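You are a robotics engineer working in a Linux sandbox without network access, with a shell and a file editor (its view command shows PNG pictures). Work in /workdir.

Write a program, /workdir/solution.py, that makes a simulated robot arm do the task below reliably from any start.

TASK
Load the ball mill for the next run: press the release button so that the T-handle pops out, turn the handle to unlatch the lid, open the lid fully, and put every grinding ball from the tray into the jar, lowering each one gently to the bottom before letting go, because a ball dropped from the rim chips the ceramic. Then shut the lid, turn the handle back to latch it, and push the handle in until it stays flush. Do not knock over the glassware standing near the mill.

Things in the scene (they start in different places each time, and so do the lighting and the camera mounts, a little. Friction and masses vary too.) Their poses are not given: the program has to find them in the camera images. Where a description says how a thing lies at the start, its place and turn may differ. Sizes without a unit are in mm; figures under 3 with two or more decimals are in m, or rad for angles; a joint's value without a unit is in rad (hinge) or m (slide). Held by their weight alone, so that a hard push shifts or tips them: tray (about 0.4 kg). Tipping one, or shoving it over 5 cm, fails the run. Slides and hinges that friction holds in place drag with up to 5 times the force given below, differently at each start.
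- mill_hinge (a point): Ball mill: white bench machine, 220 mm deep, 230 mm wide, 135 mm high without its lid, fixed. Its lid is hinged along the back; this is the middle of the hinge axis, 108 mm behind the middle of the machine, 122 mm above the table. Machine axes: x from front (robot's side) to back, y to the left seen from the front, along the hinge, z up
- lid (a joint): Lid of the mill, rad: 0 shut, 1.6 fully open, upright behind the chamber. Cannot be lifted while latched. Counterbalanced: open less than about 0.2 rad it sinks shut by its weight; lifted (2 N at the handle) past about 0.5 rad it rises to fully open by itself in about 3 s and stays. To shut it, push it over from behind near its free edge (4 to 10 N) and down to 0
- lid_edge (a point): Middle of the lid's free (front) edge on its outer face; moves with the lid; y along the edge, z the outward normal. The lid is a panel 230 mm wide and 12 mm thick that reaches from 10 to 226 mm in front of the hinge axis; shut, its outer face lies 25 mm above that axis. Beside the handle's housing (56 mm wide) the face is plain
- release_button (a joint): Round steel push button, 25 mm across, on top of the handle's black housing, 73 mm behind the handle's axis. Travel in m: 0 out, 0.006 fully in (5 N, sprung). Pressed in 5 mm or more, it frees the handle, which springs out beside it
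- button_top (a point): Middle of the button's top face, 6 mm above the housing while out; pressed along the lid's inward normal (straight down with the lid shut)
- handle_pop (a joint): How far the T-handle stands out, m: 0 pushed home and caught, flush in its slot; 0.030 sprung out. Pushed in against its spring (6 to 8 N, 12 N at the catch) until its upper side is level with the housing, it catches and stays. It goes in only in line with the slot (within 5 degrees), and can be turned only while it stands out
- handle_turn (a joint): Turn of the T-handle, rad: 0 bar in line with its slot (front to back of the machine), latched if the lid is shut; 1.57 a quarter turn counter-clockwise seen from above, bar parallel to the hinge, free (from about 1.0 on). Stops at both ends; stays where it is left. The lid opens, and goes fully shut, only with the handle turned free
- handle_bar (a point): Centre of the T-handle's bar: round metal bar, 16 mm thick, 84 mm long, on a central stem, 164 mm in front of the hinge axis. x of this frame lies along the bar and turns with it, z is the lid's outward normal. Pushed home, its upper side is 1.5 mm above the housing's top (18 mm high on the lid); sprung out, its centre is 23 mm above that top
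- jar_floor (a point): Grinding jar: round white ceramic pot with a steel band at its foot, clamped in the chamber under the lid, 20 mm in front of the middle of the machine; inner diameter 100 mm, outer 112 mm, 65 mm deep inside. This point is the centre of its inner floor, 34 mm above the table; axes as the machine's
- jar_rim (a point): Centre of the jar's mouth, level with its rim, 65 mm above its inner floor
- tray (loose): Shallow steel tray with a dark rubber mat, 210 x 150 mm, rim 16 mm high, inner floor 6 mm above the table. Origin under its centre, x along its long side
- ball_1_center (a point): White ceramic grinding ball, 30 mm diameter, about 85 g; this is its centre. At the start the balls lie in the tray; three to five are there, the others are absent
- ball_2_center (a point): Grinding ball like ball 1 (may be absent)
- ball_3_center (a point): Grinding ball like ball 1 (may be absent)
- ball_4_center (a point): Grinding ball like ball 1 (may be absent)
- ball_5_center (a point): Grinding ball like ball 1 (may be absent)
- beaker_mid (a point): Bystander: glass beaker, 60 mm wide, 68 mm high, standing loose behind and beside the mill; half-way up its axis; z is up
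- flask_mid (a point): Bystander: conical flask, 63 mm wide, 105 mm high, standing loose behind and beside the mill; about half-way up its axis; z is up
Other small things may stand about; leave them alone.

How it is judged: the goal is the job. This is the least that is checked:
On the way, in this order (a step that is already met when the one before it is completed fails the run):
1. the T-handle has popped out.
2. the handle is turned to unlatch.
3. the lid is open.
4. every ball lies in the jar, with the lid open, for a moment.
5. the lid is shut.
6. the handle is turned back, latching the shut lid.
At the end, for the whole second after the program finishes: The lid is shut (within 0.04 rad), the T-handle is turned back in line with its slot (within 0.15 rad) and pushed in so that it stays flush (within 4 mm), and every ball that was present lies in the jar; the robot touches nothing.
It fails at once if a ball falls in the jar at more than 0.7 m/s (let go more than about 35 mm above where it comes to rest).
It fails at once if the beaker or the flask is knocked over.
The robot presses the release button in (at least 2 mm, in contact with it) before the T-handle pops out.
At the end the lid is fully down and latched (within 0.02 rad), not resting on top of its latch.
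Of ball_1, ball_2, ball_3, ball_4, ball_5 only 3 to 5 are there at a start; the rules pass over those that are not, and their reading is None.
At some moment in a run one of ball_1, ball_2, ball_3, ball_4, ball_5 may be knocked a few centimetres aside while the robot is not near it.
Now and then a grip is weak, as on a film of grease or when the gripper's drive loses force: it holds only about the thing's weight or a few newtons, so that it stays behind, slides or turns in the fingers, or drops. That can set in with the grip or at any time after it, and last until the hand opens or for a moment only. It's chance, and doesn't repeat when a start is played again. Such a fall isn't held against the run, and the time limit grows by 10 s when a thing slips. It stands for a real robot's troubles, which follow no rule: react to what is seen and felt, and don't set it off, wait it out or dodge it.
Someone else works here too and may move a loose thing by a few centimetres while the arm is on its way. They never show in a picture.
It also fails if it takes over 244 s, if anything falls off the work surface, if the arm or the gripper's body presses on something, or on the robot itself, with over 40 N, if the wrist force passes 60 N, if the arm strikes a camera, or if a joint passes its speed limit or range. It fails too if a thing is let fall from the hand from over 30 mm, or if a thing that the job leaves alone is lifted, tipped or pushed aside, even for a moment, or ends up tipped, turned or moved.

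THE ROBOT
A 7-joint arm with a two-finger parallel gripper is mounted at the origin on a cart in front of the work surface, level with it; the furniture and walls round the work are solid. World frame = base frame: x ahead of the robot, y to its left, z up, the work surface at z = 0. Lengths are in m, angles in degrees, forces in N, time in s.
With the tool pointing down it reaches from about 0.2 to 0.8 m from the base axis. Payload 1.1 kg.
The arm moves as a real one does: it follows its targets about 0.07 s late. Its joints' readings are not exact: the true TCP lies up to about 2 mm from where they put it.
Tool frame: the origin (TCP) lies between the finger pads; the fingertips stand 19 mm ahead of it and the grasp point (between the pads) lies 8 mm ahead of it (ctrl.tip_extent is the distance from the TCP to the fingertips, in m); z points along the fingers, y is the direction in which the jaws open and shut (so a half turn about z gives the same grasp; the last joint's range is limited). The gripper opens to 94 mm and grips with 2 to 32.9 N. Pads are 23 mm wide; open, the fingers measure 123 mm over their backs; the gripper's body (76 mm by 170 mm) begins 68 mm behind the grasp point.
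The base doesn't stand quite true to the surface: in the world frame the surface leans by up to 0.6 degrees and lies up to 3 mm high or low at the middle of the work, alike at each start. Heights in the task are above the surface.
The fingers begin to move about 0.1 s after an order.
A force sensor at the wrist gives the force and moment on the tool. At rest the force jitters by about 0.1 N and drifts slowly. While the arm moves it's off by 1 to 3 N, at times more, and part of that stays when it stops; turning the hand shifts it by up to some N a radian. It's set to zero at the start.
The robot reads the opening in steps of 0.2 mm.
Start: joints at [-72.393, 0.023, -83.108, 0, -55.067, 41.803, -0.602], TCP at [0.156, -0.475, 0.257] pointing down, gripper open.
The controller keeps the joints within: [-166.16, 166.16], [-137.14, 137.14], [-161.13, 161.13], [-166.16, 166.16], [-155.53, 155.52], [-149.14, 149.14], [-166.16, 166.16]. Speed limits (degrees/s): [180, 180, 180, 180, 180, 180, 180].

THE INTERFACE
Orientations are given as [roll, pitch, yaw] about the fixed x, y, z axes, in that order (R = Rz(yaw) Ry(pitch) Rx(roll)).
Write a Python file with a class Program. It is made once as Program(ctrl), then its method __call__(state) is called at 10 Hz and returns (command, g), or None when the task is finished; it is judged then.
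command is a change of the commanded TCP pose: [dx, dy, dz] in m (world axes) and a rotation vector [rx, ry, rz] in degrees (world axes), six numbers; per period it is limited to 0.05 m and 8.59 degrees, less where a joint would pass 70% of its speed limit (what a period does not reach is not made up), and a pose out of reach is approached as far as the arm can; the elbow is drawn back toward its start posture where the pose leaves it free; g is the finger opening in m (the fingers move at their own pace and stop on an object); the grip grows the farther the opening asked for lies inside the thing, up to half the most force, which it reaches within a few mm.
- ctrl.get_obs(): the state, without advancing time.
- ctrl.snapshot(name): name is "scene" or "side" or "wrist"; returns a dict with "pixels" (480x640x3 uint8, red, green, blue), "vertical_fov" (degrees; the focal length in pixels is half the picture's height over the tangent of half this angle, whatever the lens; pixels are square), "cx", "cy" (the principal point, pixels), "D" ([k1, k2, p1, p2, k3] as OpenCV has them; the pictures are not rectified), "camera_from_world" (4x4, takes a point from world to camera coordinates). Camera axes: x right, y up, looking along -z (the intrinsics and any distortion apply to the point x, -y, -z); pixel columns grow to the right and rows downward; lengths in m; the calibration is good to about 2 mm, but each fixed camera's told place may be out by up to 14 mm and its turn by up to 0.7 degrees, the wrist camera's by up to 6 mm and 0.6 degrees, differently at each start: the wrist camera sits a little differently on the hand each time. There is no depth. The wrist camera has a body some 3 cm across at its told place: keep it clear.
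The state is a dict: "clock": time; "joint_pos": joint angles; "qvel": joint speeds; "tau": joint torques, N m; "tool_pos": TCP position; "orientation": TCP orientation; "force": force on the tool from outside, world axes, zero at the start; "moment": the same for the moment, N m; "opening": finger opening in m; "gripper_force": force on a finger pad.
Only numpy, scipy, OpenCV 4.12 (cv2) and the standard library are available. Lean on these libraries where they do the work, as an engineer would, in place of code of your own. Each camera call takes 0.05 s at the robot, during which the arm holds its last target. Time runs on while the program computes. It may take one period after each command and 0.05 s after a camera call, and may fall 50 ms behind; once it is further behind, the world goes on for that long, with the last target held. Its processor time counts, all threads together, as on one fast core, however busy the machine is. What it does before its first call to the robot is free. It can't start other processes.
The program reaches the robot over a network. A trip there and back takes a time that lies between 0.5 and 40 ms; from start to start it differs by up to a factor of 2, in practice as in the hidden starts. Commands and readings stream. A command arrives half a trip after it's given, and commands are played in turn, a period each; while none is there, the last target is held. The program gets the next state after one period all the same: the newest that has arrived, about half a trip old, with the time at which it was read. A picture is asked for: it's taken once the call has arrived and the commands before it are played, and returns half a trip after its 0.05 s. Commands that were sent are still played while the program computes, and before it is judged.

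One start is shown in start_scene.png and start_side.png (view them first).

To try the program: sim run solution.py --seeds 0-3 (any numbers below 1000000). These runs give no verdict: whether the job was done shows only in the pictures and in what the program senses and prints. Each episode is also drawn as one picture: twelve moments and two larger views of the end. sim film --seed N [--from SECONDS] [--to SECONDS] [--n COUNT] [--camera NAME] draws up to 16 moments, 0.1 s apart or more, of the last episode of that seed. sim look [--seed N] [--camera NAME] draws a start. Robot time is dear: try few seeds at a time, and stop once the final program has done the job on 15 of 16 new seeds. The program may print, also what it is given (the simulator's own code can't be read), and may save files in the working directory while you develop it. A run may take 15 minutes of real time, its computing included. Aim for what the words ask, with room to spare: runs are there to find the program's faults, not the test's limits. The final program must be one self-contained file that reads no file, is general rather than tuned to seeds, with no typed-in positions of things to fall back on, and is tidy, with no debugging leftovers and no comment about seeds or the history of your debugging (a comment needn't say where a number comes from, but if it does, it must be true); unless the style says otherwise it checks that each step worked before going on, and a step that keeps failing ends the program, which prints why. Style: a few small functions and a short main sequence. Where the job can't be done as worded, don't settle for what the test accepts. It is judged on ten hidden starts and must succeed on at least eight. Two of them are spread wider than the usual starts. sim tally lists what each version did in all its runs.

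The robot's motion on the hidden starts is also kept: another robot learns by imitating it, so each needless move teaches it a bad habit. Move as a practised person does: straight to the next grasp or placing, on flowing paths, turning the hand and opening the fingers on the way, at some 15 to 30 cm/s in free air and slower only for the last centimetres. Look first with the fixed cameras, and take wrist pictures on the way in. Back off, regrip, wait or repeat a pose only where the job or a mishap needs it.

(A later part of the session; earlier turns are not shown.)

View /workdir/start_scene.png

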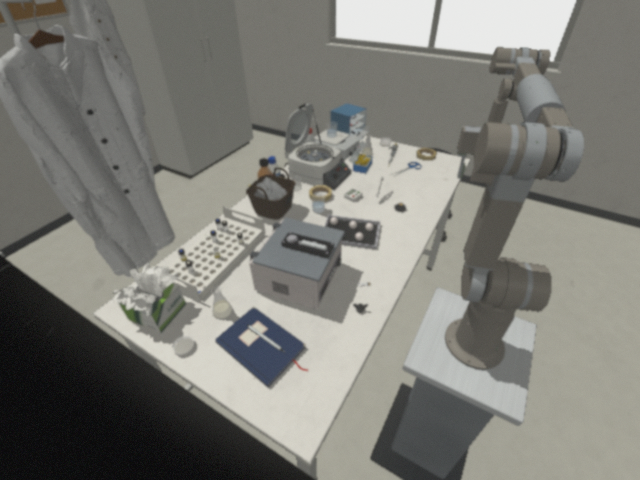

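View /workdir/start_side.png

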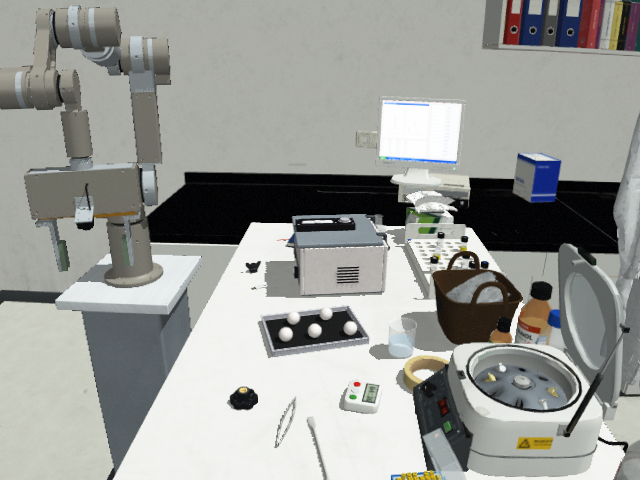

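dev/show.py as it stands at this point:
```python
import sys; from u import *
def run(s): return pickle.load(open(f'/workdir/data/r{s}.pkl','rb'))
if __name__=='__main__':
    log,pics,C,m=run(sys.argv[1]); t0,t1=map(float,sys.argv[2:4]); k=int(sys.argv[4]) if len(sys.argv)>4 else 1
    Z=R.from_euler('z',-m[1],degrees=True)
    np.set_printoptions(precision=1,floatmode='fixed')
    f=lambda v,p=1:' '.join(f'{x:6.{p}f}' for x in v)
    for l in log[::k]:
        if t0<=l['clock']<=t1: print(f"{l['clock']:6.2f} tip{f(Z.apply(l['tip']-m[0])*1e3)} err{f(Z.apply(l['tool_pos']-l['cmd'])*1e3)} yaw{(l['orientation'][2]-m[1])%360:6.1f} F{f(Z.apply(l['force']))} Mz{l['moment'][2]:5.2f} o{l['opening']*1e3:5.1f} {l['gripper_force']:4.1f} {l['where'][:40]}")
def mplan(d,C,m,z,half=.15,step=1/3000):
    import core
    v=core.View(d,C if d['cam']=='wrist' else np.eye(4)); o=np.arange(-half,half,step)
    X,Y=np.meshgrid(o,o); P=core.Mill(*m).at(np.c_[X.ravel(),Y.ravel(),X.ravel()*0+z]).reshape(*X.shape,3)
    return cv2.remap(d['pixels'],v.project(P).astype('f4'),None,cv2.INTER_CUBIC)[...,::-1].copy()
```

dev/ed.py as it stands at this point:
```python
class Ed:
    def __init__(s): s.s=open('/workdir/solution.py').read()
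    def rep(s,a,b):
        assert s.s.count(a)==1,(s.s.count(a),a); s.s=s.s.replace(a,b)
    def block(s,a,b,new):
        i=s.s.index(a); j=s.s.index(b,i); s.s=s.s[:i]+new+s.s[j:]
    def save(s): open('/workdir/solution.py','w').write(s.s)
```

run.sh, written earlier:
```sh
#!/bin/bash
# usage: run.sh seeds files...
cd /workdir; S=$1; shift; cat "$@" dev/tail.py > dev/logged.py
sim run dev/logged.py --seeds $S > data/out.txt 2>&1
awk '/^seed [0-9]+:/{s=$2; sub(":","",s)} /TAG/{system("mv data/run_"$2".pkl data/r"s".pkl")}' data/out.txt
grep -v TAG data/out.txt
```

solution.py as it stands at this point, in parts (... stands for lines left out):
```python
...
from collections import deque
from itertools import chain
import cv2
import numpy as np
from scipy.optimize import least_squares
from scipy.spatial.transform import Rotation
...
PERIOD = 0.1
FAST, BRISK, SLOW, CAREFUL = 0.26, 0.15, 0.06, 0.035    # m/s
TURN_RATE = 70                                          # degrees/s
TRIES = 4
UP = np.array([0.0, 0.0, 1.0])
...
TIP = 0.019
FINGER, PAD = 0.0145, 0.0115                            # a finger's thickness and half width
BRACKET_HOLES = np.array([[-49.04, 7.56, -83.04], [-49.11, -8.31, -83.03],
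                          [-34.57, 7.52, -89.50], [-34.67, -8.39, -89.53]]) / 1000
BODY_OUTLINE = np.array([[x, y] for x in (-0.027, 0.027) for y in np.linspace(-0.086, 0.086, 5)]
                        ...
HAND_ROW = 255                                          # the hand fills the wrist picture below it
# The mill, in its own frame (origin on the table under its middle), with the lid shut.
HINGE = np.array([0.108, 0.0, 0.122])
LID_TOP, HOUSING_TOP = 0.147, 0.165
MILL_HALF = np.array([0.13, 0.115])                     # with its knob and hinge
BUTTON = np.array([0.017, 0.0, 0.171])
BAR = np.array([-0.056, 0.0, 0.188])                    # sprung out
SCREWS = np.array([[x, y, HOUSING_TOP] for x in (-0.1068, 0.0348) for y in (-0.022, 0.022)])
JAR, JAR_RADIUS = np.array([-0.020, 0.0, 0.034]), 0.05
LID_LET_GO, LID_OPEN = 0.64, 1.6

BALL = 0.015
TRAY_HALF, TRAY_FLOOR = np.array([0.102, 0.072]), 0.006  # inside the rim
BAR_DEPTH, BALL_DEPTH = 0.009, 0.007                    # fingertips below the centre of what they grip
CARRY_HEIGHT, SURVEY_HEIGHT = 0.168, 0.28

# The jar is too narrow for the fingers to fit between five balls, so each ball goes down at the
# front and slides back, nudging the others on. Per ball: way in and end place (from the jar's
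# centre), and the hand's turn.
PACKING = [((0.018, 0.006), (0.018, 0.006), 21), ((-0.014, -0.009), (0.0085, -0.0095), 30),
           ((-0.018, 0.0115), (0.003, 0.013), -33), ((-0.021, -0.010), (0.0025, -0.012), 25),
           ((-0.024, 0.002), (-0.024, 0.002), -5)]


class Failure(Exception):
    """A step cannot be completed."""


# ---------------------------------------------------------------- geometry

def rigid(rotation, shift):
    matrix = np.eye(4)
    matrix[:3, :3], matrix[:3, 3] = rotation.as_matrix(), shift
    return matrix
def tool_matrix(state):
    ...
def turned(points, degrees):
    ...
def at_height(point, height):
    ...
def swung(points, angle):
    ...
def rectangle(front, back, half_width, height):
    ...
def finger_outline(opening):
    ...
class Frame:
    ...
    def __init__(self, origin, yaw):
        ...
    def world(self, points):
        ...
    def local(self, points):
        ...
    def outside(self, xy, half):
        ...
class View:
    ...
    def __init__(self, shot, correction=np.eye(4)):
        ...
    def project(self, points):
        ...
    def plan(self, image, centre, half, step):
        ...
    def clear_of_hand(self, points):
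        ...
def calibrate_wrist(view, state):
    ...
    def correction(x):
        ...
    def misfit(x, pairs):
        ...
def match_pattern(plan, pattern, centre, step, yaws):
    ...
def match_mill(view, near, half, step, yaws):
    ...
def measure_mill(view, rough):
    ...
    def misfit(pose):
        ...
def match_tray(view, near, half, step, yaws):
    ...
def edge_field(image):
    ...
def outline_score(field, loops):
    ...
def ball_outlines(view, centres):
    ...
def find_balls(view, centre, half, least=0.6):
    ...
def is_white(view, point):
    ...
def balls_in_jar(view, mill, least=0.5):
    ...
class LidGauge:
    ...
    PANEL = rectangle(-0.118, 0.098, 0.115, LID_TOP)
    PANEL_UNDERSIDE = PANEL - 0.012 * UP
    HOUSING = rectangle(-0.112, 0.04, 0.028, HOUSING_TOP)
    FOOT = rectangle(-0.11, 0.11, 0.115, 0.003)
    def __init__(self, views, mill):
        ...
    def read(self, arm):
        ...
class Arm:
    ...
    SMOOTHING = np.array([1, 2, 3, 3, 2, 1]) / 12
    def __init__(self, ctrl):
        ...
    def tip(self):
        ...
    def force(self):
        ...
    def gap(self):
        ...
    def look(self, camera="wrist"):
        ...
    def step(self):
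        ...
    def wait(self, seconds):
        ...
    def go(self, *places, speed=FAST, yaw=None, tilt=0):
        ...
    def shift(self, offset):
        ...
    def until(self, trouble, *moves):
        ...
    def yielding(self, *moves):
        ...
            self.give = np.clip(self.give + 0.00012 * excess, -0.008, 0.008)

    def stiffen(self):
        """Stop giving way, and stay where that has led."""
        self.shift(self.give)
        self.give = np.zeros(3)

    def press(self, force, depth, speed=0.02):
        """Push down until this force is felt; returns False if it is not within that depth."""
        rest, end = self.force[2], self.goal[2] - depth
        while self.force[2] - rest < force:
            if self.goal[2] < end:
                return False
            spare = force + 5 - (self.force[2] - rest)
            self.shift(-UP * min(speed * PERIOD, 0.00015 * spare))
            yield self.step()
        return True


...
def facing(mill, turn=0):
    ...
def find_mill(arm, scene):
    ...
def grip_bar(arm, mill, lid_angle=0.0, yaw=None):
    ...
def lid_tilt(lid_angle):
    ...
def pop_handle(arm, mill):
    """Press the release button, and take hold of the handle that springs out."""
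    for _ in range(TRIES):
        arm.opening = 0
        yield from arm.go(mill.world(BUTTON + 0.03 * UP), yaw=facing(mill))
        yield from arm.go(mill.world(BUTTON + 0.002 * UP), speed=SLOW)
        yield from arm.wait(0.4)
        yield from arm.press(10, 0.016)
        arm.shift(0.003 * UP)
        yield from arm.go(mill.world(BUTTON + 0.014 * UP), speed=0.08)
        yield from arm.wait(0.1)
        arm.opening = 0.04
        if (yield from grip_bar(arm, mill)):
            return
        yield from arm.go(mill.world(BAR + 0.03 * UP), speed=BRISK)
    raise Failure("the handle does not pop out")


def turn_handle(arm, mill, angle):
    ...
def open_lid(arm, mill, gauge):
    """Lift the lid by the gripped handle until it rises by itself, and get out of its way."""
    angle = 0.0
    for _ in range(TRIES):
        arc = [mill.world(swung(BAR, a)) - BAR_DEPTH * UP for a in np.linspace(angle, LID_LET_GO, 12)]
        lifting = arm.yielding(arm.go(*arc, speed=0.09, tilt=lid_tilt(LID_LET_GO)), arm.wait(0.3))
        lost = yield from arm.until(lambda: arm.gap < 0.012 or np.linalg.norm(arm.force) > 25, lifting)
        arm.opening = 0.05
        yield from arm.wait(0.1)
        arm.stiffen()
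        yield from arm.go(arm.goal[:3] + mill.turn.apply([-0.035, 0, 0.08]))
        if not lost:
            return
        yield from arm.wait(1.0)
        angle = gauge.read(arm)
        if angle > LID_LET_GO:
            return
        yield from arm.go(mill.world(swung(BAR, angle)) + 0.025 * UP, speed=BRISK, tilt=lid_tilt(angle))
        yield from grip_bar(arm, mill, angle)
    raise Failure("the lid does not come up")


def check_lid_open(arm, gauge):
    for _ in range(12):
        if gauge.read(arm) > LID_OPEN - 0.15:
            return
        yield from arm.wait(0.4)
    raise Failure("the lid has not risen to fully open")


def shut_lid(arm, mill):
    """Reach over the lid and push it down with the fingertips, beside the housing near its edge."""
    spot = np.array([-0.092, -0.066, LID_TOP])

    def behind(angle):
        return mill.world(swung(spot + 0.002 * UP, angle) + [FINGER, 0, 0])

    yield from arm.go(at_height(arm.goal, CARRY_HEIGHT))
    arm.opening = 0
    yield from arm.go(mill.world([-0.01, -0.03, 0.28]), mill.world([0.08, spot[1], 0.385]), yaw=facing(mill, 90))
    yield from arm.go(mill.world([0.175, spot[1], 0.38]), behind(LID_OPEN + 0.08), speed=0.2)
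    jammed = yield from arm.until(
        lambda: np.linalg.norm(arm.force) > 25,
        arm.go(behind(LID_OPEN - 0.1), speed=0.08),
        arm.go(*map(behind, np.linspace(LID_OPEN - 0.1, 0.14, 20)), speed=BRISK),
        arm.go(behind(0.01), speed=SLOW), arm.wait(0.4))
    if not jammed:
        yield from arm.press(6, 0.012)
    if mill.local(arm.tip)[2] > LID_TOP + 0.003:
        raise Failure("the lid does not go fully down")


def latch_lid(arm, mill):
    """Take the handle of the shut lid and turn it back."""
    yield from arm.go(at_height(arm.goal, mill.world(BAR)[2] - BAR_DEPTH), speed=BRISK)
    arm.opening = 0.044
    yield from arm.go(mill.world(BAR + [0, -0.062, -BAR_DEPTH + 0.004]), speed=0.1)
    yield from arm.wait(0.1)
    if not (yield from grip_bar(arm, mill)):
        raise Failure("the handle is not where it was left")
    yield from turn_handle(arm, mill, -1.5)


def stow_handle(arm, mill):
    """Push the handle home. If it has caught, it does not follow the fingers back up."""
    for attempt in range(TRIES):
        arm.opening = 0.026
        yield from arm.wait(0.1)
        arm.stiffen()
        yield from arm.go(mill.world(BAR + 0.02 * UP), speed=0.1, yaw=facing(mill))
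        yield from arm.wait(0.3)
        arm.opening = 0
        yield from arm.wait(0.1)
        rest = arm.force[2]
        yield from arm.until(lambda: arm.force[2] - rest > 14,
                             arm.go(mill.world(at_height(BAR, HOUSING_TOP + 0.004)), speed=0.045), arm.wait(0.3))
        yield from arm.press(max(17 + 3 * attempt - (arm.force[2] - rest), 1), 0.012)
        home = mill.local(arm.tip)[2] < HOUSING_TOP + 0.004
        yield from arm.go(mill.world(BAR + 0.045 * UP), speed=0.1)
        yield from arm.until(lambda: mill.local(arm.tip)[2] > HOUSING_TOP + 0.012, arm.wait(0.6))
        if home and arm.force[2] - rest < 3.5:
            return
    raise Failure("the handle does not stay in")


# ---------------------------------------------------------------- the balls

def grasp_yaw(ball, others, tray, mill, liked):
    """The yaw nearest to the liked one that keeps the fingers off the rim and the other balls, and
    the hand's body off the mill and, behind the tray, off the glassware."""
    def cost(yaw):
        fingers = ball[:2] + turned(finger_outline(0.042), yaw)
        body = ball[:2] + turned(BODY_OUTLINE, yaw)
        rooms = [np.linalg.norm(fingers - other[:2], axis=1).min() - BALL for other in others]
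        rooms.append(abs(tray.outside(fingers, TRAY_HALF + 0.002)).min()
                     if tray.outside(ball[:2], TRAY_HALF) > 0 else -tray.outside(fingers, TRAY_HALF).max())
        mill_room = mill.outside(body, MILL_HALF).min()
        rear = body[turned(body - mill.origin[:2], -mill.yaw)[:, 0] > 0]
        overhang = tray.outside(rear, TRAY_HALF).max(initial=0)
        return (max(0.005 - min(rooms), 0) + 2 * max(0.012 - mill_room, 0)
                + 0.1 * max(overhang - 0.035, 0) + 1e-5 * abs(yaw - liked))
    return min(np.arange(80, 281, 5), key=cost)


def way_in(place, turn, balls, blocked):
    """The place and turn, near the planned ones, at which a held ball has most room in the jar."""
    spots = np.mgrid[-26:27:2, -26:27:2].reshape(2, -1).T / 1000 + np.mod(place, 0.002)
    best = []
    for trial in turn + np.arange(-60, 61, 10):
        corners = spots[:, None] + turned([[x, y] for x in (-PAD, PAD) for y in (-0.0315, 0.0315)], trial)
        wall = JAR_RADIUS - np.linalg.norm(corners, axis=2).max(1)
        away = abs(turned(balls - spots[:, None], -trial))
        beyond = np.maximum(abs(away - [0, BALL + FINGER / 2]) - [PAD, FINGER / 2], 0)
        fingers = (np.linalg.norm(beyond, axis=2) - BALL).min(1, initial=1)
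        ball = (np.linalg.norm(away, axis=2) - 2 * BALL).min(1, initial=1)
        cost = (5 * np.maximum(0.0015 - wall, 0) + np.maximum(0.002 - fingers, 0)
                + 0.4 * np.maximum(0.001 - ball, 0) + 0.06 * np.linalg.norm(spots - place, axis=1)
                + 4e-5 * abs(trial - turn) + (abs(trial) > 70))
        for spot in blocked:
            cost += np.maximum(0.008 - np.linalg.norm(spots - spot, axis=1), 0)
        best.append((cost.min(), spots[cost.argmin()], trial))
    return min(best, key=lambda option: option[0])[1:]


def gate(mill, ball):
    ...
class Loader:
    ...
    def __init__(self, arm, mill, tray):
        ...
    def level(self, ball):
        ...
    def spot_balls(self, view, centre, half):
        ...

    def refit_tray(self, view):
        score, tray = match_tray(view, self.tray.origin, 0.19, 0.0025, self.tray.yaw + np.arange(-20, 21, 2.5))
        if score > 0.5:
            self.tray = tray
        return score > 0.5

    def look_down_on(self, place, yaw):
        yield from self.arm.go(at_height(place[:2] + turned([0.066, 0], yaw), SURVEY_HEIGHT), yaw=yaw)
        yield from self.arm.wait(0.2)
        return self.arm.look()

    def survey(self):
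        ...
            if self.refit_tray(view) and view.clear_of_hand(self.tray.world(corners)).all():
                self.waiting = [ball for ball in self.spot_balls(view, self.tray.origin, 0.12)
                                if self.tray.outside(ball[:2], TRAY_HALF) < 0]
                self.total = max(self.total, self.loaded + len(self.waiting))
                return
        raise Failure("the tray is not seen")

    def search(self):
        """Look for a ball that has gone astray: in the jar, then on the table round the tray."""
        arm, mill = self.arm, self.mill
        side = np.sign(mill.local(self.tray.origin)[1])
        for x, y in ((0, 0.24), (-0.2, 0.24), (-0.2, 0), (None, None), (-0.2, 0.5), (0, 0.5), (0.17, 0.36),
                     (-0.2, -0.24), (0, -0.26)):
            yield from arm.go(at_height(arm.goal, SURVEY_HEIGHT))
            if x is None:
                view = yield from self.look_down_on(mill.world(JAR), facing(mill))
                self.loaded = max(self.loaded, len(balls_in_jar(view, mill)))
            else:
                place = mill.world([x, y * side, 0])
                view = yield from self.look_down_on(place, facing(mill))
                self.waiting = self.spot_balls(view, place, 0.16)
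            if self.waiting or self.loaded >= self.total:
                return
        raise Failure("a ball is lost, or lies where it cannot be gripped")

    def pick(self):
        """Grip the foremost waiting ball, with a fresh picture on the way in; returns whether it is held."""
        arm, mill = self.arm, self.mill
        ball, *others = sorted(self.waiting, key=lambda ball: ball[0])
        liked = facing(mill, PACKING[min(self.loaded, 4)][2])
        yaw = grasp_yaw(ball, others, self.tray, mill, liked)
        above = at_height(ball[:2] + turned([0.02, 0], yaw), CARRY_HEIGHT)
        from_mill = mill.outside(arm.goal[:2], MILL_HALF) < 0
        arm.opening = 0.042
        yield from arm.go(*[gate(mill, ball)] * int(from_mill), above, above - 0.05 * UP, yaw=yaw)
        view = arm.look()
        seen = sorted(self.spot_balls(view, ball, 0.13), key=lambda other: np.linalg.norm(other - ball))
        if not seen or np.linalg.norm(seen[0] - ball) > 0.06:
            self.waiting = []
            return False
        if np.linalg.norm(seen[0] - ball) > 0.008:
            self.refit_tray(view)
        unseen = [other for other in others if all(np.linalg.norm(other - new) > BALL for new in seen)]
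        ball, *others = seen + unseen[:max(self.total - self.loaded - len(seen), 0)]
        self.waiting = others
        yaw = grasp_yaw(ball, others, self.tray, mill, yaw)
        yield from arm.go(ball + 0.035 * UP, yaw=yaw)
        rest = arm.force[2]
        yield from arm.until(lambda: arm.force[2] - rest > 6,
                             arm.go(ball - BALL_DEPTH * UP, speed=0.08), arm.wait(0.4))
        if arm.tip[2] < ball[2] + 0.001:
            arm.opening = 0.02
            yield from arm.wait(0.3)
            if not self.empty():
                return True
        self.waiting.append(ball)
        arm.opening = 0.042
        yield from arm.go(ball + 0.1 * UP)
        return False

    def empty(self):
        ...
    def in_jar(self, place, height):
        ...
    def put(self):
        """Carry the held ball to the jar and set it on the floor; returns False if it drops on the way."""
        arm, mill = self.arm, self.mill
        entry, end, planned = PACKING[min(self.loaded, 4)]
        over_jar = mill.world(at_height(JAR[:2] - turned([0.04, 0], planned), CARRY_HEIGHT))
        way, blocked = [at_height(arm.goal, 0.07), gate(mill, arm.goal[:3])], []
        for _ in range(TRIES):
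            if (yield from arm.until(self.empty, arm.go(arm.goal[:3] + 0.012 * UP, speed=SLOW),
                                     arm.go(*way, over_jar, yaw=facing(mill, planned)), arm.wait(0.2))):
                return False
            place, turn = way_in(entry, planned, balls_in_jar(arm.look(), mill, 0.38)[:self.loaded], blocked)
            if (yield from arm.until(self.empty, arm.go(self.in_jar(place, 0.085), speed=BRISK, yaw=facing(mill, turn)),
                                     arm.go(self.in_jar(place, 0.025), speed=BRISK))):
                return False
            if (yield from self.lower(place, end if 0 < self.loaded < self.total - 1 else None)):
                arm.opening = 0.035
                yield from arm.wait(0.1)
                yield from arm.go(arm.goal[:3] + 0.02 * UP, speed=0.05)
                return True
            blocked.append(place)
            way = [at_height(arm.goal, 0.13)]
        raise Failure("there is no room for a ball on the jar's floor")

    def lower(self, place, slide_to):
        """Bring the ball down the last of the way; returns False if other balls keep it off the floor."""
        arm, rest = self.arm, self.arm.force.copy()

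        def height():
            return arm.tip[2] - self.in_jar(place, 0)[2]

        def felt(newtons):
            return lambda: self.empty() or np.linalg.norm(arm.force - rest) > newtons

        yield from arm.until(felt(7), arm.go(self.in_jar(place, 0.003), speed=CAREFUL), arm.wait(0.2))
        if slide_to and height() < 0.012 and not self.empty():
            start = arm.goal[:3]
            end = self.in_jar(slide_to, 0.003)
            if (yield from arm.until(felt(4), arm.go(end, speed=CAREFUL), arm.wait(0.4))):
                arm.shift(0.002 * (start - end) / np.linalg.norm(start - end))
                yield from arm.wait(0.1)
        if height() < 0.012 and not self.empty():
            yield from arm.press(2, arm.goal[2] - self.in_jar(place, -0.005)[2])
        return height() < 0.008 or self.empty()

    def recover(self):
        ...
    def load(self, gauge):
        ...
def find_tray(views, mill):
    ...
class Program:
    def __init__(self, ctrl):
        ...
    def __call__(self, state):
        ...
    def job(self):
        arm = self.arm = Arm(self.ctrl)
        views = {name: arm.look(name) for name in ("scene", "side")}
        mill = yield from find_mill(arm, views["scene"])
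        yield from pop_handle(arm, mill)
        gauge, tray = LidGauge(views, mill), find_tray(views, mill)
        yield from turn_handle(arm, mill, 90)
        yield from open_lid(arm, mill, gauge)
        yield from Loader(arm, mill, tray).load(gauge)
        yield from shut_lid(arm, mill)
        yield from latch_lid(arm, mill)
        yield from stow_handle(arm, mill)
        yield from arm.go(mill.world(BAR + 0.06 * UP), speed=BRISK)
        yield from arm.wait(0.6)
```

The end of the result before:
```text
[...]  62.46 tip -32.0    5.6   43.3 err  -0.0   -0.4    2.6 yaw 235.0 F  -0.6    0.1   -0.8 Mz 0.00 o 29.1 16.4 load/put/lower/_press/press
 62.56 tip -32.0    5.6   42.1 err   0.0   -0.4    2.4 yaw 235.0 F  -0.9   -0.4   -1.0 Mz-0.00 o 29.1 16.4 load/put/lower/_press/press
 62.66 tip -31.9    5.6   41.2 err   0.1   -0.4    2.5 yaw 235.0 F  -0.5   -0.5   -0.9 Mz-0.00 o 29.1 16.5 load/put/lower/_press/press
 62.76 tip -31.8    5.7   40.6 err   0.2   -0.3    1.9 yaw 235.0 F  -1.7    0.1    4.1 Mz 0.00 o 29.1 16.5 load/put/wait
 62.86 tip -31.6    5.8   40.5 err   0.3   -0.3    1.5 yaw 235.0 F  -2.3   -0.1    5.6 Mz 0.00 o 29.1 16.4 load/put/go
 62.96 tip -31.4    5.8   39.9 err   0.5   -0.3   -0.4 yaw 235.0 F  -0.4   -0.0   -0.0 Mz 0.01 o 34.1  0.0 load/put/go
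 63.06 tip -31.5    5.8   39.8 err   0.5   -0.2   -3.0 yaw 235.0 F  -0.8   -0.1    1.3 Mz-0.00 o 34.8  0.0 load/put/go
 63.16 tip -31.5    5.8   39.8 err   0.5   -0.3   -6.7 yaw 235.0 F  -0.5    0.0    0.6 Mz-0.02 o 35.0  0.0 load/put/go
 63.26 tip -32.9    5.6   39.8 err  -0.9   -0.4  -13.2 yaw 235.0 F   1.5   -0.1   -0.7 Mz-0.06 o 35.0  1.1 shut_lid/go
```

```bash
cd /workdir/dev; cat > pack2.py <<'E'
import numpy as np,sys
rng=np.random.default_rng(int(sys.argv[1])); N=int(sys.argv[2]); YM=float(sys.argv[3])
def gaps(B,p,e,h):
    q=(B-p[:,None])/e[:,None]
    c=np.clip(q.real,-11.5,11.5)+1j*np.sign(q.imag)*np.clip(abs(q.imag),14.5,29.5)
    rf=np.sqrt(max(225-max(h-7,0)**2,0)); rb=np.sqrt(900-h*h)
    return abs(q-c)-rf,(q-c)/(abs(q-c)+1e-9)*e[:,None],abs(q)-rb,q/(abs(q)+1e-9)*e[:,None],rf,rb
def wall(p,e): return 50-np.max([abs(p+e*(a+1j*b)) for a in(-11.5,11.5) for b in(-31.5,31.5)],0)
def sim(X,det=False):
    n=len(X);B=np.zeros((n,0),complex);cost=np.zeros(n);rep=[]
    nz=lambda s,*sh: s*(rng.normal(size=sh)+1j*rng.normal(size=sh))
    for k in range(N):
        x=X[:,3*k:3*k+3];a=x[:,0]+1j*x[:,1];e=np.exp(1j*np.radians(np.clip(x[:,2]*2,-YM,YM)))
        cost+=4*np.maximum(3-wall(a,e),0)+.006*abs(x[:,2]); a=a+nz(1,n)
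        if k:
            B0=B;fo=np.zeros(n);bo=np.zeros(n)
            for h in (29,27.5,26,24,21.5,20,18,16,13,10,7,0):
                for it in range(4):
                    d1,n1,d2,n2,rf,rb=gaps(B,a,e,h)
                    if it==0: fo=np.maximum(fo,np.where(d1<0,15-rf-d1,0).max(1));bo=np.maximum(bo,np.where(d2<0,30-rb-d2,0).max(1))
                    B=B-np.minimum(d1,0)*n1-np.minimum(d2,0)*n2
                    D=B[:,:,None]-B[:,None]; o=np.maximum(30-abs(D),0)*(1-np.eye(k)); B=B+(.5*o*D/(abs(D)+1e-9)).sum(2)
                    B=B*np.minimum(1,35/(abs(B)+1e-9))
            d1,_,d2,*_=gaps(B,a,e,0);jam=-np.minimum(np.minimum(d1,d2).min(1),0)
            cost+=(fo/3)**2+(bo/8)**2+jam*3; rep.append(np.percentile([fo,bo,jam],90,axis=1).round(1).tolist())
            V=B-B0;B=B+V/(abs(V)+2)*rng.uniform(0,5,B.shape);B=B*np.minimum(1,35/(abs(B)+1e-9))
        B=np.c_[B,a+nz(1.5,n)]
    return (cost,rep) if det else cost
best=[]
for r in range(3):
  mu=np.zeros(3*N);mu[:2]=20,0;mu+=rng.normal(size=3*N)*6;sd=np.full(3*N,12.)
  for g in range(45):
    X=mu+sd*rng.normal(size=(400,3*N));c=sim(np.repeat(X,2,0)).reshape(-1,2).mean(1);E=X[np.argsort(c)[:30]]
    mu=E.mean(0);sd=.5*sd+.5*E.std(0)+.15*(g<35)
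  c,rep=sim(np.tile(mu,(500,1)),True);best.append((c.mean(),mu,rep))
c,mu,rep=min(best,key=lambda b:b[0]);mu=mu.reshape(N,3)*[1,1,2];mu[:,2]=mu[:,2].clip(-YM,YM)
print(sys.argv[1:],round(c,2),mu.round().astype(int).tolist(),'finger/ball/jam 90%',rep)
E
export OMP_NUM_THREADS=1; for a in "3 45" "4 45" "5 45" "5 70"; do for s in 0 1 2 3; do python3 pack2.py $s $a & done; wait; done
```

```text
['1', '3', '45'] 1.31 [[22, -2, -5], [-22, 0, 0], [0, -2, -2]] finger/ball/jam 90% [[0.0, 0.0, 0.0], [0.0, 10.9, 0.0]]
['2', '3', '45'] 0.38 [[20, -7, -16], [-2, 13, -19], [-18, -13, 35]] finger/ball/jam 90% [[0.9, 2.2, 0.0], [1.3, 2.0, 0.0]]
['0', '3', '45'] 0.37 [[20, 3, 3], [-5, -13, 24], [-16, 15, -43]] finger/ball/jam 90% [[0.0, 2.6, 0.0], [1.6, 1.2, 0.0]]
['3', '3', '45'] 1.26 [[22, -1, -2], [-22, 0, 0], [0, 3, 0]] finger/ball/jam 90% [[0.0, 0.0, 0.0], [0.0, 10.8, 0.0]]
['0', '4', '45'] 5.65 [[22, -4, -11], [-1, -10, 9], [-18, 9, -31], [-9, -4, -45]] finger/ball/jam 90% [[0.0, 9.3, 0.0], [1.8, 6.4, 0.0], [2.7, 16.9, 0.3]]
['3', '4', '45'] 5.69 [[22, -2, -4], [0, -10, 17], [-19, 7, -25], [-8, -5, -36]] finger/ball/jam 90% [[0.0, 8.9, 0.0], [2.2, 7.1, 0.0], [3.5, 17.1, 0.0]]
['1', '4', '45'] 5.57 [[22, 0, 0], [1, -11, 20], [-20, 4, -18], [-7, -6, -29]] finger/ball/jam 90% [[0.0, 9.1, 0.0], [2.3, 6.6, 0.0], [2.9, 17.3, 0.0]]
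['2', '4', '45'] 5.71 [[21, 4, 10], [3, -11, 35], [-20, 2, -9], [-6, -6, -18]] finger/ball/jam 90% [[0.0, 9.2, 0.0], [2.0, 6.2, 0.0], [3.4, 17.0, 0.3]]
['2', '5', '45'] 19.88 [[21, -3, -10], [-17, 3, -11], [3, -7, -6], [-12, -5, -31], [-2, -11, -16]] finger/ball/jam 90% [[0.0, 0.0, 0.0], [5.9, 14.7, 0.0], [8.8, 16.9, 1.6], [0.0, 21.1, 0.7]]
['0', '5', '45'] 14.12 [[19, 9, 23], [3, -6, 45], [-22, 3, -7], [-9, -8, -22], [2, -12, 5]] finger/ball/jam 90% [[0.0, 10.9, 0.0], [0.0, 6.8, 0.0], [6.0, 16.6, 0.8], [0.2, 20.5, 0.6]]
['1', '5', '45'] 13.0 [[21, -3, -8], [3, 9, -32], [-21, 1, -2], [-7, 11, 20], [-3, -13, -45]] finger/ball/jam 90% [[0.0, 10.3, 0.0], [3.3, 7.1, 0.0], [3.4, 16.6, 0.0], [8.9, 8.2, 0.8]]
['3', '5', '45'] 19.1 [[21, 4, 12], [3, -6, 26], [-19, -1, -4], [-3, -12, -16], [-10, -8, -45]] finger/ball/jam 90% [[0.0, 11.7, 0.0], [0.0, 10.4, 0.0], [5.9, 17.0, 0.2], [1.6, 23.9, 1.1]]
['2', '5', '70'] 14.14 [[20, -6, -15], [3, 6, -41], [-21, -4, 11], [-10, 7, 27], [1, 11, 2]] finger/ball/jam 90% [[0.0, 12.0, 0.0], [0.0, 5.8, 0.0], [5.6, 16.5, 0.7], [0.6, 20.3, 0.9]]
['1', '5', '70'] 14.91 [[19, 8, 23], [3, -6, 38], [-22, 1, -4], [-8, -9, -20], [2, -12, 7]] finger/ball/jam 90% [[0.0, 11.1, 0.0], [0.0, 7.2, 0.0], [5.7, 16.4, 0.4], [1.7, 21.0, 0.9]]
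['0', '5', '70'] 14.37 [[20, 7, 18], [2, -5, 30], [-21, 4, -11], [-10, -7, -26], [1, -12, -1]] finger/ball/jam 90% [[0.0, 11.1, 0.0], [0.0, 8.0, 0.0], [6.1, 16.6, 0.7], [0.0, 20.4, 0.5]]
['3', '5', '70'] 20.69 [[20, 3, 8], [-14, -1, -5], [5, -5, 8], [-10, -8, -17], [1, -12, 2]] finger/ball/jam 90% [[0.0, 0.0, 0.0], [6.4, 15.6, 0.0], [11.3, 16.2, 1.4], [0.0, 20.8, 0.7]]
```

```bash
cd /workdir/dev; cat > kin.py <<'E'
from show import *
log=run(3)[0]+run(2)[0]
q=np.radians([l['joint_pos'] for l in log]);P=np.array([l['tool_pos'] for l in log])
ok=abs(q[:,3])<.01;q=q[ok];P=P[ok]
r=P[:,0]*np.cos(q[:,0])+P[:,1]*np.sin(q[:,0]);z=P[:,2]
a=np.cumsum(np.c_[q[:,1],-q[:,2],-q[:,4],q[:,5]],1)
A=np.r_[np.c_[np.sin(a),0*r,0*r+1],np.c_[np.cos(a),0*r+1,0*r]];x,*_=np.linalg.lstsq(A,np.r_[r,z]);print(x,abs(A@x-np.r_[r,z]).max())
for s in (2,3):
  log=run(s)[0]
  for l in [l for l in log if l['where'].startswith('shut')][14:36:2]: print(s,l['cmd'],l['tool_pos']-l['cmd'],l['joint_pos'].round(),l['orientation'].round(1))
E
python3 kin.py
```

```text
[0.325  0.421  0.1228 0.2791 0.2528 0.    ] 3.350601141657861e-05
2 [ 0.5436 -0.032   0.3189] [-0.0144  0.0097 -0.0247] [ -3.   5. -74.  -0. -54.  47. -24.] [-180.    -0.  -158.7]
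2 [ 0.5631 -0.0451  0.345 ] [-0.0194  0.01   -0.0236] [ -4.   8. -68.  -0. -54.  51. -39.] [ 179.8   -0.3 -144.8]
2 [ 0.5831 -0.0584  0.371 ] [-0.0194  0.0099 -0.0236] [ -5.  12. -61.  -0. -53.  55. -55.] [ 179.7   -0.3 -130.8]
2 [ 0.6061 -0.0707  0.3923] [-0.022   0.009  -0.0192] [ -7.  16. -53.  -0. -51.  60. -69.] [ 179.6   -0.2 -117. ]
2 [ 0.6376 -0.0806  0.4007] [-0.0289  0.0068 -0.0076] [ -7.  21. -45.  -0. -49.  65. -81.] [ 179.6   -0.1 -106.6]
2 [ 0.6728 -0.0883  0.3975] [-0.0311  0.0048  0.002 ] [ -8.  28. -37.  -0. -45.  71. -85.] [ 179.6   -0.1 -102.4]
2 [ 0.6943 -0.0927  0.3799] [-0.0182  0.0019  0.013 ] [ -8.  35. -29.  -0. -41.  76. -86.] [ 179.6   -0.1 -102. ]
2 [ 0.6959 -0.0931  0.353 ] [-0.0015 -0.0015  0.0218] [ -8.  38. -28.  -0. -38.  76. -86.] [ 179.8   -0.1 -101.9]
2 [ 0.6862 -0.0911  0.3397] [ 0.0106 -0.0038  0.0065] [ -8.  37. -33.  -0. -39.  72. -86.] [ 179.8   -0.1 -101.9]
2 [ 0.672  -0.0881  0.3401] [ 0.0137 -0.0052 -0.0036] [ -8.  34. -37.  -0. -40.  69. -86.] [ 179.8   -0.1 -101.9]
2 [ 0.6521 -0.084   0.3413] [ 0.022  -0.0073 -0.0034] [ -8.  31. -41.  -0. -41.  67. -86.] [-179.6    0.  -101.9]
3 [0.6222 0.0302 0.3724] [-0.0324  0.0152 -0.026 ] [  4.  16. -57.   0. -51.  57. -78.] [179.8   0.  -98.1]
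3 [0.6579 0.0234 0.3956] [-0.0341  0.0116 -0.0138] [  3.  23. -45.   0. -48.  65. -86.] [179.8   0.1 -91.8]
3 [0.6959 0.0227 0.4001] [-0.0356  0.0068  0.0021] [  2.  31. -33.   0. -44.  73. -90.] [179.9   0.1 -88.1]
3 [0.7268 0.0239 0.3905] [-0.0287  0.0057  0.0133] [  2.  40. -22.   0. -38.  81. -91.] [179.9   0.1 -87.2]
3 [0.738  0.0243 0.3657] [-0.0109  0.0062  0.0238] [  2.  46. -16.   0. -32.  86. -91.] [179.9   0.1 -87.2]
3 [0.7326 0.0241 0.3432] [0.006  0.0056 0.0193] [  2.  46. -19.   0. -31.  84. -91.] [-179.9    0.1  -87.3]
3 [0.7202 0.0236 0.3385] [0.0107 0.0055 0.0037] [  2.  43. -26.   0. -33.  78. -91.] [179.9   0.1 -87.4]
3 [0.7032 0.023  0.3404] [0.0178 0.0057 0.0002] [  2.  39. -31.   0. -35.  75. -91.] [-179.5    0.1  -87.4]
3 [0.6789 0.022  0.3404] [0.0249 0.0059 0.0021] [  2.  35. -36.   0. -37.  72. -91.] [-179.3    0.1  -87.4]
3 [0.6495 0.0208 0.3365] [0.0295 0.0059 0.0063] [  2.  30. -42.   0. -39.  68. -91.] [-179.2    0.1  -87.3]
3 [0.6204 0.0197 0.3282] [0.029  0.0057 0.0109] [  2.  24. -49.   0. -42.  64. -91.] [-179.2    0.1  -87.3]
```

```bash
cd /workdir/dev; python3 - <<'E'
from ed import *; e=Ed()
e.block("PACKING = [","\n\nclass Failure",'''PACKING = [((0.017, 0.006), (0.017, 0.006), 21), ((-0.014, -0.009), (0.0065, -0.010), 30),
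           ((-0.017, 0.011), (0.0015, 0.012), -33), ((-0.020, -0.009), (0.0005, -0.011), 25),
           ((-0.022, 0.002), (-0.022, 0.002), -5)]
''')
e.block("    def press(self","\n\n# ------",'''    def press(self, force, depth, below=np.inf):
        """Push down, at most by this depth, until the force is felt with the fingertips below a
        height. Higher up, only a much greater force ends the push."""
        end = self.goal[2] - depth
        while self.goal[2] > end:
            spare = force + 12 * (self.tip[2] > below) - self.force[2]
            if spare < 0:
                return
            self.shift(-UP * min(0.002, 0.00015 * (spare + 5)))
            yield self.step()
''')
e.rep("arm.press(10, 0.016)","arm.press(arm.force[2] + 10, 0.016, below=mill.world(BUTTON)[2] - 0.004)")
e.rep("mill.turn.apply([-0.035, 0, 0.08])","mill.turn.apply([-0.05, 0, 0.085])")
e.rep("LID_OPEN - 0.15","LID_OPEN - 0.11")
e.block("def shut_lid","def latch_lid",'''def shut_lid(arm, mill):
    """Reach over the lid and push it down with the fingertips, beside the housing near its edge."""
    spot, lean = np.array([-0.092, -0.066, LID_TOP]), -28

    def behind(angle):
        return mill.world(swung(spot + 0.002 * UP, angle) + [FINGER, 0, 0])

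    yield from arm.go(at_height(arm.goal, CARRY_HEIGHT))
    arm.opening = 0
    yield from arm.go(mill.world([-0.01, -0.03, 0.28]), mill.world([0.085, spot[1], 0.382]),
                      yaw=facing(mill, 90), tilt=lean)
    yield from arm.go(mill.world([0.168, spot[1], 0.378]), behind(LID_OPEN + 0.16), speed=0.2, tilt=lean)
    yield from arm.until(
        lambda: np.linalg.norm(arm.force) > 25,
        arm.go(behind(LID_OPEN - 0.05), speed=0.1, tilt=lean),
        arm.go(*map(behind, np.linspace(LID_OPEN - 0.05, 0.1, 20)), speed=BRISK),
        arm.go(behind(0), speed=SLOW), arm.wait(0.4))
    yield from arm.press(arm.force[2] + 5, 0.012)
    if mill.local(arm.tip)[2] > LID_TOP + 0.003:
        raise Failure("the lid does not go fully down")


''')
e.block("def stow_handle","\n\n# ------",'''def stow_handle(arm, mill):
    """Push the handle home and lift the hand away. A handle that has not caught follows it up."""
    def height():
        return mill.local(arm.tip)[2] - HOUSING_TOP

    home = mill.world(at_height(BAR, HOUSING_TOP))
    arm.opening = 0.026
    yield from arm.wait(0.1)
    arm.stiffen()
    yield from arm.go(mill.world(BAR + 0.02 * UP), speed=0.1, yaw=facing(mill))
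    yield from arm.wait(0.3)
    arm.opening = 0
    for attempt in range(TRIES):
        yield from arm.wait(0.1)
        rest = arm.force[2]
        yield from arm.until(lambda: arm.force[2] - rest > 20, arm.go(home + 0.003 * UP, speed=0.045), arm.wait(0.3))
        yield from arm.press(rest + 14 + 3 * attempt, 0.014, below=home[2] + 0.002)
        pushed_home, felt = height() < 0.004, []
        for command in chain(arm.go(home + 0.02 * UP, speed=0.05), arm.go(home + 0.07 * UP, speed=BRISK), arm.wait(0.6)):
            yield command
            if 0.004 < height() < 0.024:
                felt.append(arm.force[2] - rest)
        if pushed_home and max(felt[:2]) < 3:
            return
    raise Failure("the handle does not stay in")
''')
e.rep('''        yield from arm.go(mill.world(BAR + 0.06 * UP), speed=BRISK)
        yield from arm.wait(0.6)
''','')
e.rep("    return min(np.arange(80, 281, 5), key=cost)","    bearing = np.degrees(np.arctan2(ball[1], ball[0]))\n    return min((yaw for yaw in range(80, 281, 5) if abs(180 + bearing - yaw) < 145), key=cost)")
e.block("        cost = (5 * np.maximum(0.0015 - wall","        for spot in blocked",'''        cost = (5 * np.maximum(0.0027 - wall, 0) + np.maximum(0.002 - fingers, 0)
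                + 0.3 * np.maximum(0.001 - ball, 0) + 0.06 * np.linalg.norm(spots - place, axis=1)
                + 4e-5 * abs(trial - turn) + (abs(trial) > 70))
''')
e.rep('''    spots = np.mgrid[-26:27:2, -26:27:2].reshape(2, -1).T / 1000 + np.mod(place, 0.002)
''','''    spots = np.mgrid[-24:19, -24:25].reshape(2, -1).T / 1000      # farther back, the camera nears the lid
''')
e.rep("np.arange(-60, 61, 10):\n        corners","np.arange(-60, 61, 15):\n        corners")
e.block("    def look_down_on","    def search",'''    def leave_mill(self, toward):
        """The waypoints, if the hand is over the mill, that take it out past the walls and the lid."""
        if self.mill.outside(self.arm.goal[:2], MILL_HALF) > 0 or self.mill.outside(toward[:2], MILL_HALF) < 0:
            return []
        return [at_height(gate(self.mill, toward), max(self.arm.goal[2] - 0.01, CARRY_HEIGHT))]

    def look_down_on(self, place, yaw):
        post = at_height(place[:2] + turned([0.066, 0], yaw), SURVEY_HEIGHT)
        yield from self.arm.go(*self.leave_mill(post), post, yaw=yaw)
        yield from self.arm.wait(0.2)
        return self.arm.look()

    def survey(self):
        """Count the balls in one picture of the whole tray. Later on, take in strays beside it too."""
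        for _ in range(TRIES):
            view = yield from self.look_down_on(self.tray.origin, 180 + np.clip(self.tray.yaw, -45, 45))
            corners = [[*(TRAY_HALF - BALL) * (x, y), 0.01] for x in (-1, 1) for y in (-1, 1)]
            if self.refit_tray(view) and view.clear_of_hand(self.tray.world(corners)).all():
                balls = self.spot_balls(view, self.tray.origin, 0.2 if self.total else 0.12)
                in_tray = [ball for ball in balls if self.tray.outside(ball[:2], TRAY_HALF) < 0]
                self.total = max(self.total, self.loaded + len(in_tray))
                self.waiting = in_tray if self.loaded + len(in_tray) == self.total else balls
                return
        raise Failure("the tray is not seen")

''')
e.block("    def search","    def pick",'''    def search(self):
        """Look for a ball that has gone astray: in the jar, then on the table round the mill."""
        arm, mill = self.arm, self.mill
        view = yield from self.look_down_on(mill.world(JAR), facing(mill))
        self.loaded = max(self.loaded, len(balls_in_jar(view, mill)))
        side = np.sign(mill.local(self.tray.origin)[1])
        for x, y in STRAY_LOOKS:
            if self.waiting or self.loaded >= self.total:
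                return
            place = mill.world([x, y * side, 0])
            view = yield from self.look_down_on(place, facing(mill))
            self.waiting = self.spot_balls(view, place, 0.18)
        if not self.waiting:
            raise Failure("a ball is lost, or lies where it cannot be gripped")

''')
e.rep("\n\n\nclass Failure",'''

# Where to look for a stray ball, in the mill's frame, with y toward the tray's side.
STRAY_LOOKS = [(-0.02, 0.22), (-0.2, 0.22), (-0.2, 0.5), (0, 0.5), (0.18, 0.36), (-0.21, 0), (-0.2, -0.26), (0, -0.26)]


class Failure''')
e.rep('''        from_mill = mill.outside(arm.goal[:2], MILL_HALF) < 0
        arm.opening = 0.042
        yield from arm.go(*[gate(mill, ball)] * int(from_mill), above''','''        arm.opening = 0.042
        yield from arm.go(*self.leave_mill(ball), above''')
e.rep('''            if (yield from arm.until(self.empty, arm.go(arm.goal[:3] + 0.012 * UP, speed=SLOW),
                                     arm.go(*way, over_jar, yaw=facing(mill, planned)), arm.wait(0.2))):
''','''            if (yield from arm.until(self.empty, arm.go(*way, over_jar, yaw=facing(mill, planned)), arm.wait(0.2))):
''')
e.rep('''speed=BRISK))):
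                return False
''','''speed=BRISK))):
                return mill.local(arm.tip)[2] < JAR_RIM
''')
e.rep("JAR, JAR_RADIUS = np.array([-0.020, 0.0, 0.034]), 0.05","JAR, JAR_RADIUS, JAR_RIM = np.array([-0.020, 0.0, 0.034]), 0.05, 0.099")
e.rep("arm.opening = 0.035\n","arm.opening = 0.034\n")
e.rep("arm.goal[:3] + 0.02 * UP, speed=0.05)","arm.goal[:3] + 0.018 * UP, speed=SLOW)")
e.rep("felt(7), arm.go(self.in_jar(place, 0.003), speed=CAREFUL), arm.wait(0.2))","felt(9), arm.go(self.in_jar(place, 0.006 if slide_to else 0.001), speed=CAREFUL),\n                             arm.wait(0.2))")
e.rep("end = self.in_jar(slide_to, 0.003)","end = self.in_jar(slide_to, 0.002)")
e.rep("felt(4), arm.go(end","felt(4.5), arm.go(end")
e.rep("arm.press(2, arm.goal[2] - self.in_jar(place, -0.005)[2])","arm.press(rest[2] + 2.5, arm.goal[2] - self.in_jar(place, -0.005)[2])")
e.save()
E
cd ..; dev/run.sh 5-8 solution.py
```

```text
seed 5: ran (48.73 s, 0.25 s of it while the program computed)
  peaks (forces smoothed over 0.04 s; joint_speed as a share of its limit): {'wrist_N': 19.55, 'joint_speed': 0.55}
  printed:
    2.5 measure_mill ([578, -24, -1], np.float64(-6.2))
    4.8   press None [ 1.730e+01 -1.000e-01  1.633e+02] [-3.6 -0.5 13.6]
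    12.0 refit_tray (True, [471, 220, 11], 0.0)
    12.0 spot_balls [[544, 181], [501, 255], [481, 181]]
    13.0 spot_balls [[543, 181], [501, 254], [481, 180]]
    14.6 read 1.6
    16.2 way_in ([17, 6], 21, 'balls', [])
    18.3   press None [-2.8  5.5 43.1] [-0.8 -0.8  2.7]
    20.4 spot_balls [[502, 254], [544, 181]]
    23.6 way_in ([-14, -9], 30, 'balls', [[20, 6]])
    26.3   press None [-13.4  -8.2  43.8] [-0.9  0.   4.6]
    28.1 spot_balls [[544, 180]]
    31.2 way_in ([-18, 11], -33, 'balls', [[7, -7], [34, 13]])
    33.0   press None [-37.5  10.4  43.8] [-2.  -0.7 10.8]
    39.8   press None [-77.7 -66.9 146.6] [-1.1 -0.8  6. ]
    46.0   press None [-55.7  -0.5 163.8] [-3.6 -0.3 15.4]
    {'find_mill': 3, 'pop_handle': 16, 'turn_handle': 9, 'open_lid': 8, 'load/survey': 3, 'load/pick': 4, 'load/put': 12, 'load/go': 1, 'shut_lid': 9, 'latch_lid': 8, 'stow_handle': 17, '': 0}
seed 6: ran (81.49 s, 0.23 s of it while the program computed)
  peaks (forces smoothed over 0.04 s; joint_speed as a share of its limit): {'wrist_N': 19.56, 'joint_speed': 0.55}; upsets: ['ball_1 knocked at 20.2 s']
  printed:
    2.6 measure_mill ([591, 5, -1], np.float64(-3.6))
    4.8   press None [ 17.3  -0.2 163.2] [-4.4 -0.3 12.7]
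    12.2 refit_tray (True, [473, 318, 11], -5.0)
    12.2 spot_balls [[436, 347], [548, 276], [472, 277], [512, 347], [398, 294]]
    13.0 spot_balls [[472, 277], [399, 294], [511, 347], [436, 347]]
    14.6 read 1.6
    16.5 way_in ([17, 6], 21, 'balls', [])
    18.6   press None [-2.8  5.7 43.3] [-1.7 -0.1  5.4]
    21.1 spot_balls [[436, 346], [512, 347], [473, 276], [548, 276]]
    24.6 way_in ([-1, -2], 30, 'balls', [[-26, -20]])
    26.9 way_in ([-7, 4], 30, 'balls', [[-27, -20]])
    30.7 refit_tray (True, [478, 317, 11], -5.0)
    30.7 spot_balls [[548, 276], [512, 347], [472, 277]]
    31.7 spot_balls [[473, 275], [548, 275], [512, 346], [401, 352]]
    35.0 way_in ([-4, 1], 30, 'balls', [[-27, -20]])
    37.5   press None [-13.5 -10.2  43.5] [-1.9  0.1  3.2]
    40.1 spot_balls [[407, 365], [512, 347], [548, 277]]
    40.1 refit_tray (True, [462, 317, 11], -7.5)
    44.4 way_in ([-10, 21], -63, 'balls', [[7, -8], [-27, -19]])
    47.0   press None [-18.5  11.2  43.5] [-1.1 -0.5  3.5]
    49.5 spot_balls [[512, 346], [548, 275]]
    52.9 way_in ([-14, 3], 40, 'balls', [[0, 11], [19, -25], [-18, -29]])
    55.1 way_in ([-9, 11], 40, 'balls', [[19, -25], [27, 19], [-26, -19]])
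    57.3   press None [-28.    3.5  44.4] [-6.1  9.6  4.1]
    59.3 spot_balls [[548, 276]]
    62.5 way_in ([3, 14], 25, 'balls', [[23, -25], [-10, 7], [-27, -19], [27, 20]])
    64.4 way_in ([-6, 13], 25, 'balls', [[27, 20], [23, -25], [-20, -26], [-30, 4]])
    66.4   press None [-25.4  12.9  44.1] [-2.6  1.3  9.2]
    72.4   press None [-77.7 -67.5 146.5] [-2.1 -0.5  5.3]
    78.7   press None [-55.9  -0.4 163.6] [-6.1 -0.  16.7]
    {'find_mill': 4, 'pop_handle': 15, 'turn_handle': 10, 'open_lid': 9, 'load/survey': 4, 'load/pick': 4, 'load/put': 16, 'load/go': 12, 'load/recover': 3, 'shut_lid': 8, 'latch_lid': 7, 'stow_handle': 20, '': 1}
seed 7: ran (62.49 s)
  peaks (forces smoothed over 0.04 s; joint_speed as a share of its limit): {'wrist_N': 17.01, 'joint_speed': 0.41}; upsets: ['ball_3 knocked at 30.2 s']
  printed:
    2.8 measure_mill None
    3.2 measure_mill ([591, 65, -2], np.float64(-7.7))
    5.6   press None [ 17.5  -0.3 163.7] [-3.4  1.3 11.9]
    13.0 refit_tray (True, [541, -283, 11], -5.0)
    13.0 spot_balls [[541, -316], [583, -253], [607, -318], [476, -308]]
    13.7 spot_balls [[608, -318], [583, -252], [477, -307], [542, -316]]
    15.3 read 1.6
    17.3 way_in ([17, 6], 21, 'balls', [])
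    19.5   press None [-2.6  5.6 39.9] [-1.8  0.7  4.1]
    22.1 spot_balls [[609, -319], [584, -254], [543, -317]]
    25.6 way_in ([-14, -9], 30, 'balls', [[20, 5]])
    28.6   press None [-11.2  -9.9  40.6] [-2.   0.9  4.8]
    30.8 spot_balls [[608, -316], [584, -250]]
    34.3 way_in ([-13, -5], -63, 'balls', [[31, 12], [-15, 28]])
    36.5 way_in ([0, -14], -3, 'balls', [[30, 12], [-17, 32]])
    39.2   press None [-16.9  -7.3  44.4] [ 0.8 -2.5  1.4]
    41.7 spot_balls [[607, -317]]
    45.2 way_in ([-23, -4], 10, 'balls', [[-4, 30], [31, 10], [2, -12]])
    47.2   press None [-42.5  -4.1  41.4] [-2.1 -0.4  8.4]
    53.4   press None [-77.8 -65.2 146.9] [-2.9  0.1  6.8]
    59.7   press None [-56.1   0.3 164.1] [-5.1 -0.8 15.6]
    {'find_mill': 3, 'pop_handle': 14, 'turn_handle': 10, 'open_lid': 7, 'load/survey': 3, 'load/pick': 3, 'load/put': 13, 'load/go': 12, 'shut_lid': 14, 'latch_lid': 8, 'stow_handle': 17, '': 1}
seed 8: ran (11.91 s)
  peaks (forces smoothed over 0.04 s; joint_speed as a share of its limit): {'wrist_N': 45.21, 'joint_speed': 0.39}
  printed:
    2.6 measure_mill ([605, 14, -1], np.float64(8.4))
    4.8   press None [ 17.3  -0.2 163.5] [-1.5  0.5 11.4]
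    Stopped: the hand has run into something
    {'find_mill': 3, 'pop_handle': 13, 'turn_handle': 8, 'open_lid': 8, '': 46}
seed 5 drawn, picture: /workdir/pics/film_26_5.png
seed 6 drawn, picture: /workdir/pics/film_26_6.png
seed 7 drawn, picture: /workdir/pics/film_26_7.png
seed 8 drawn, picture: /workdir/pics/film_26_8.png
4 run
```

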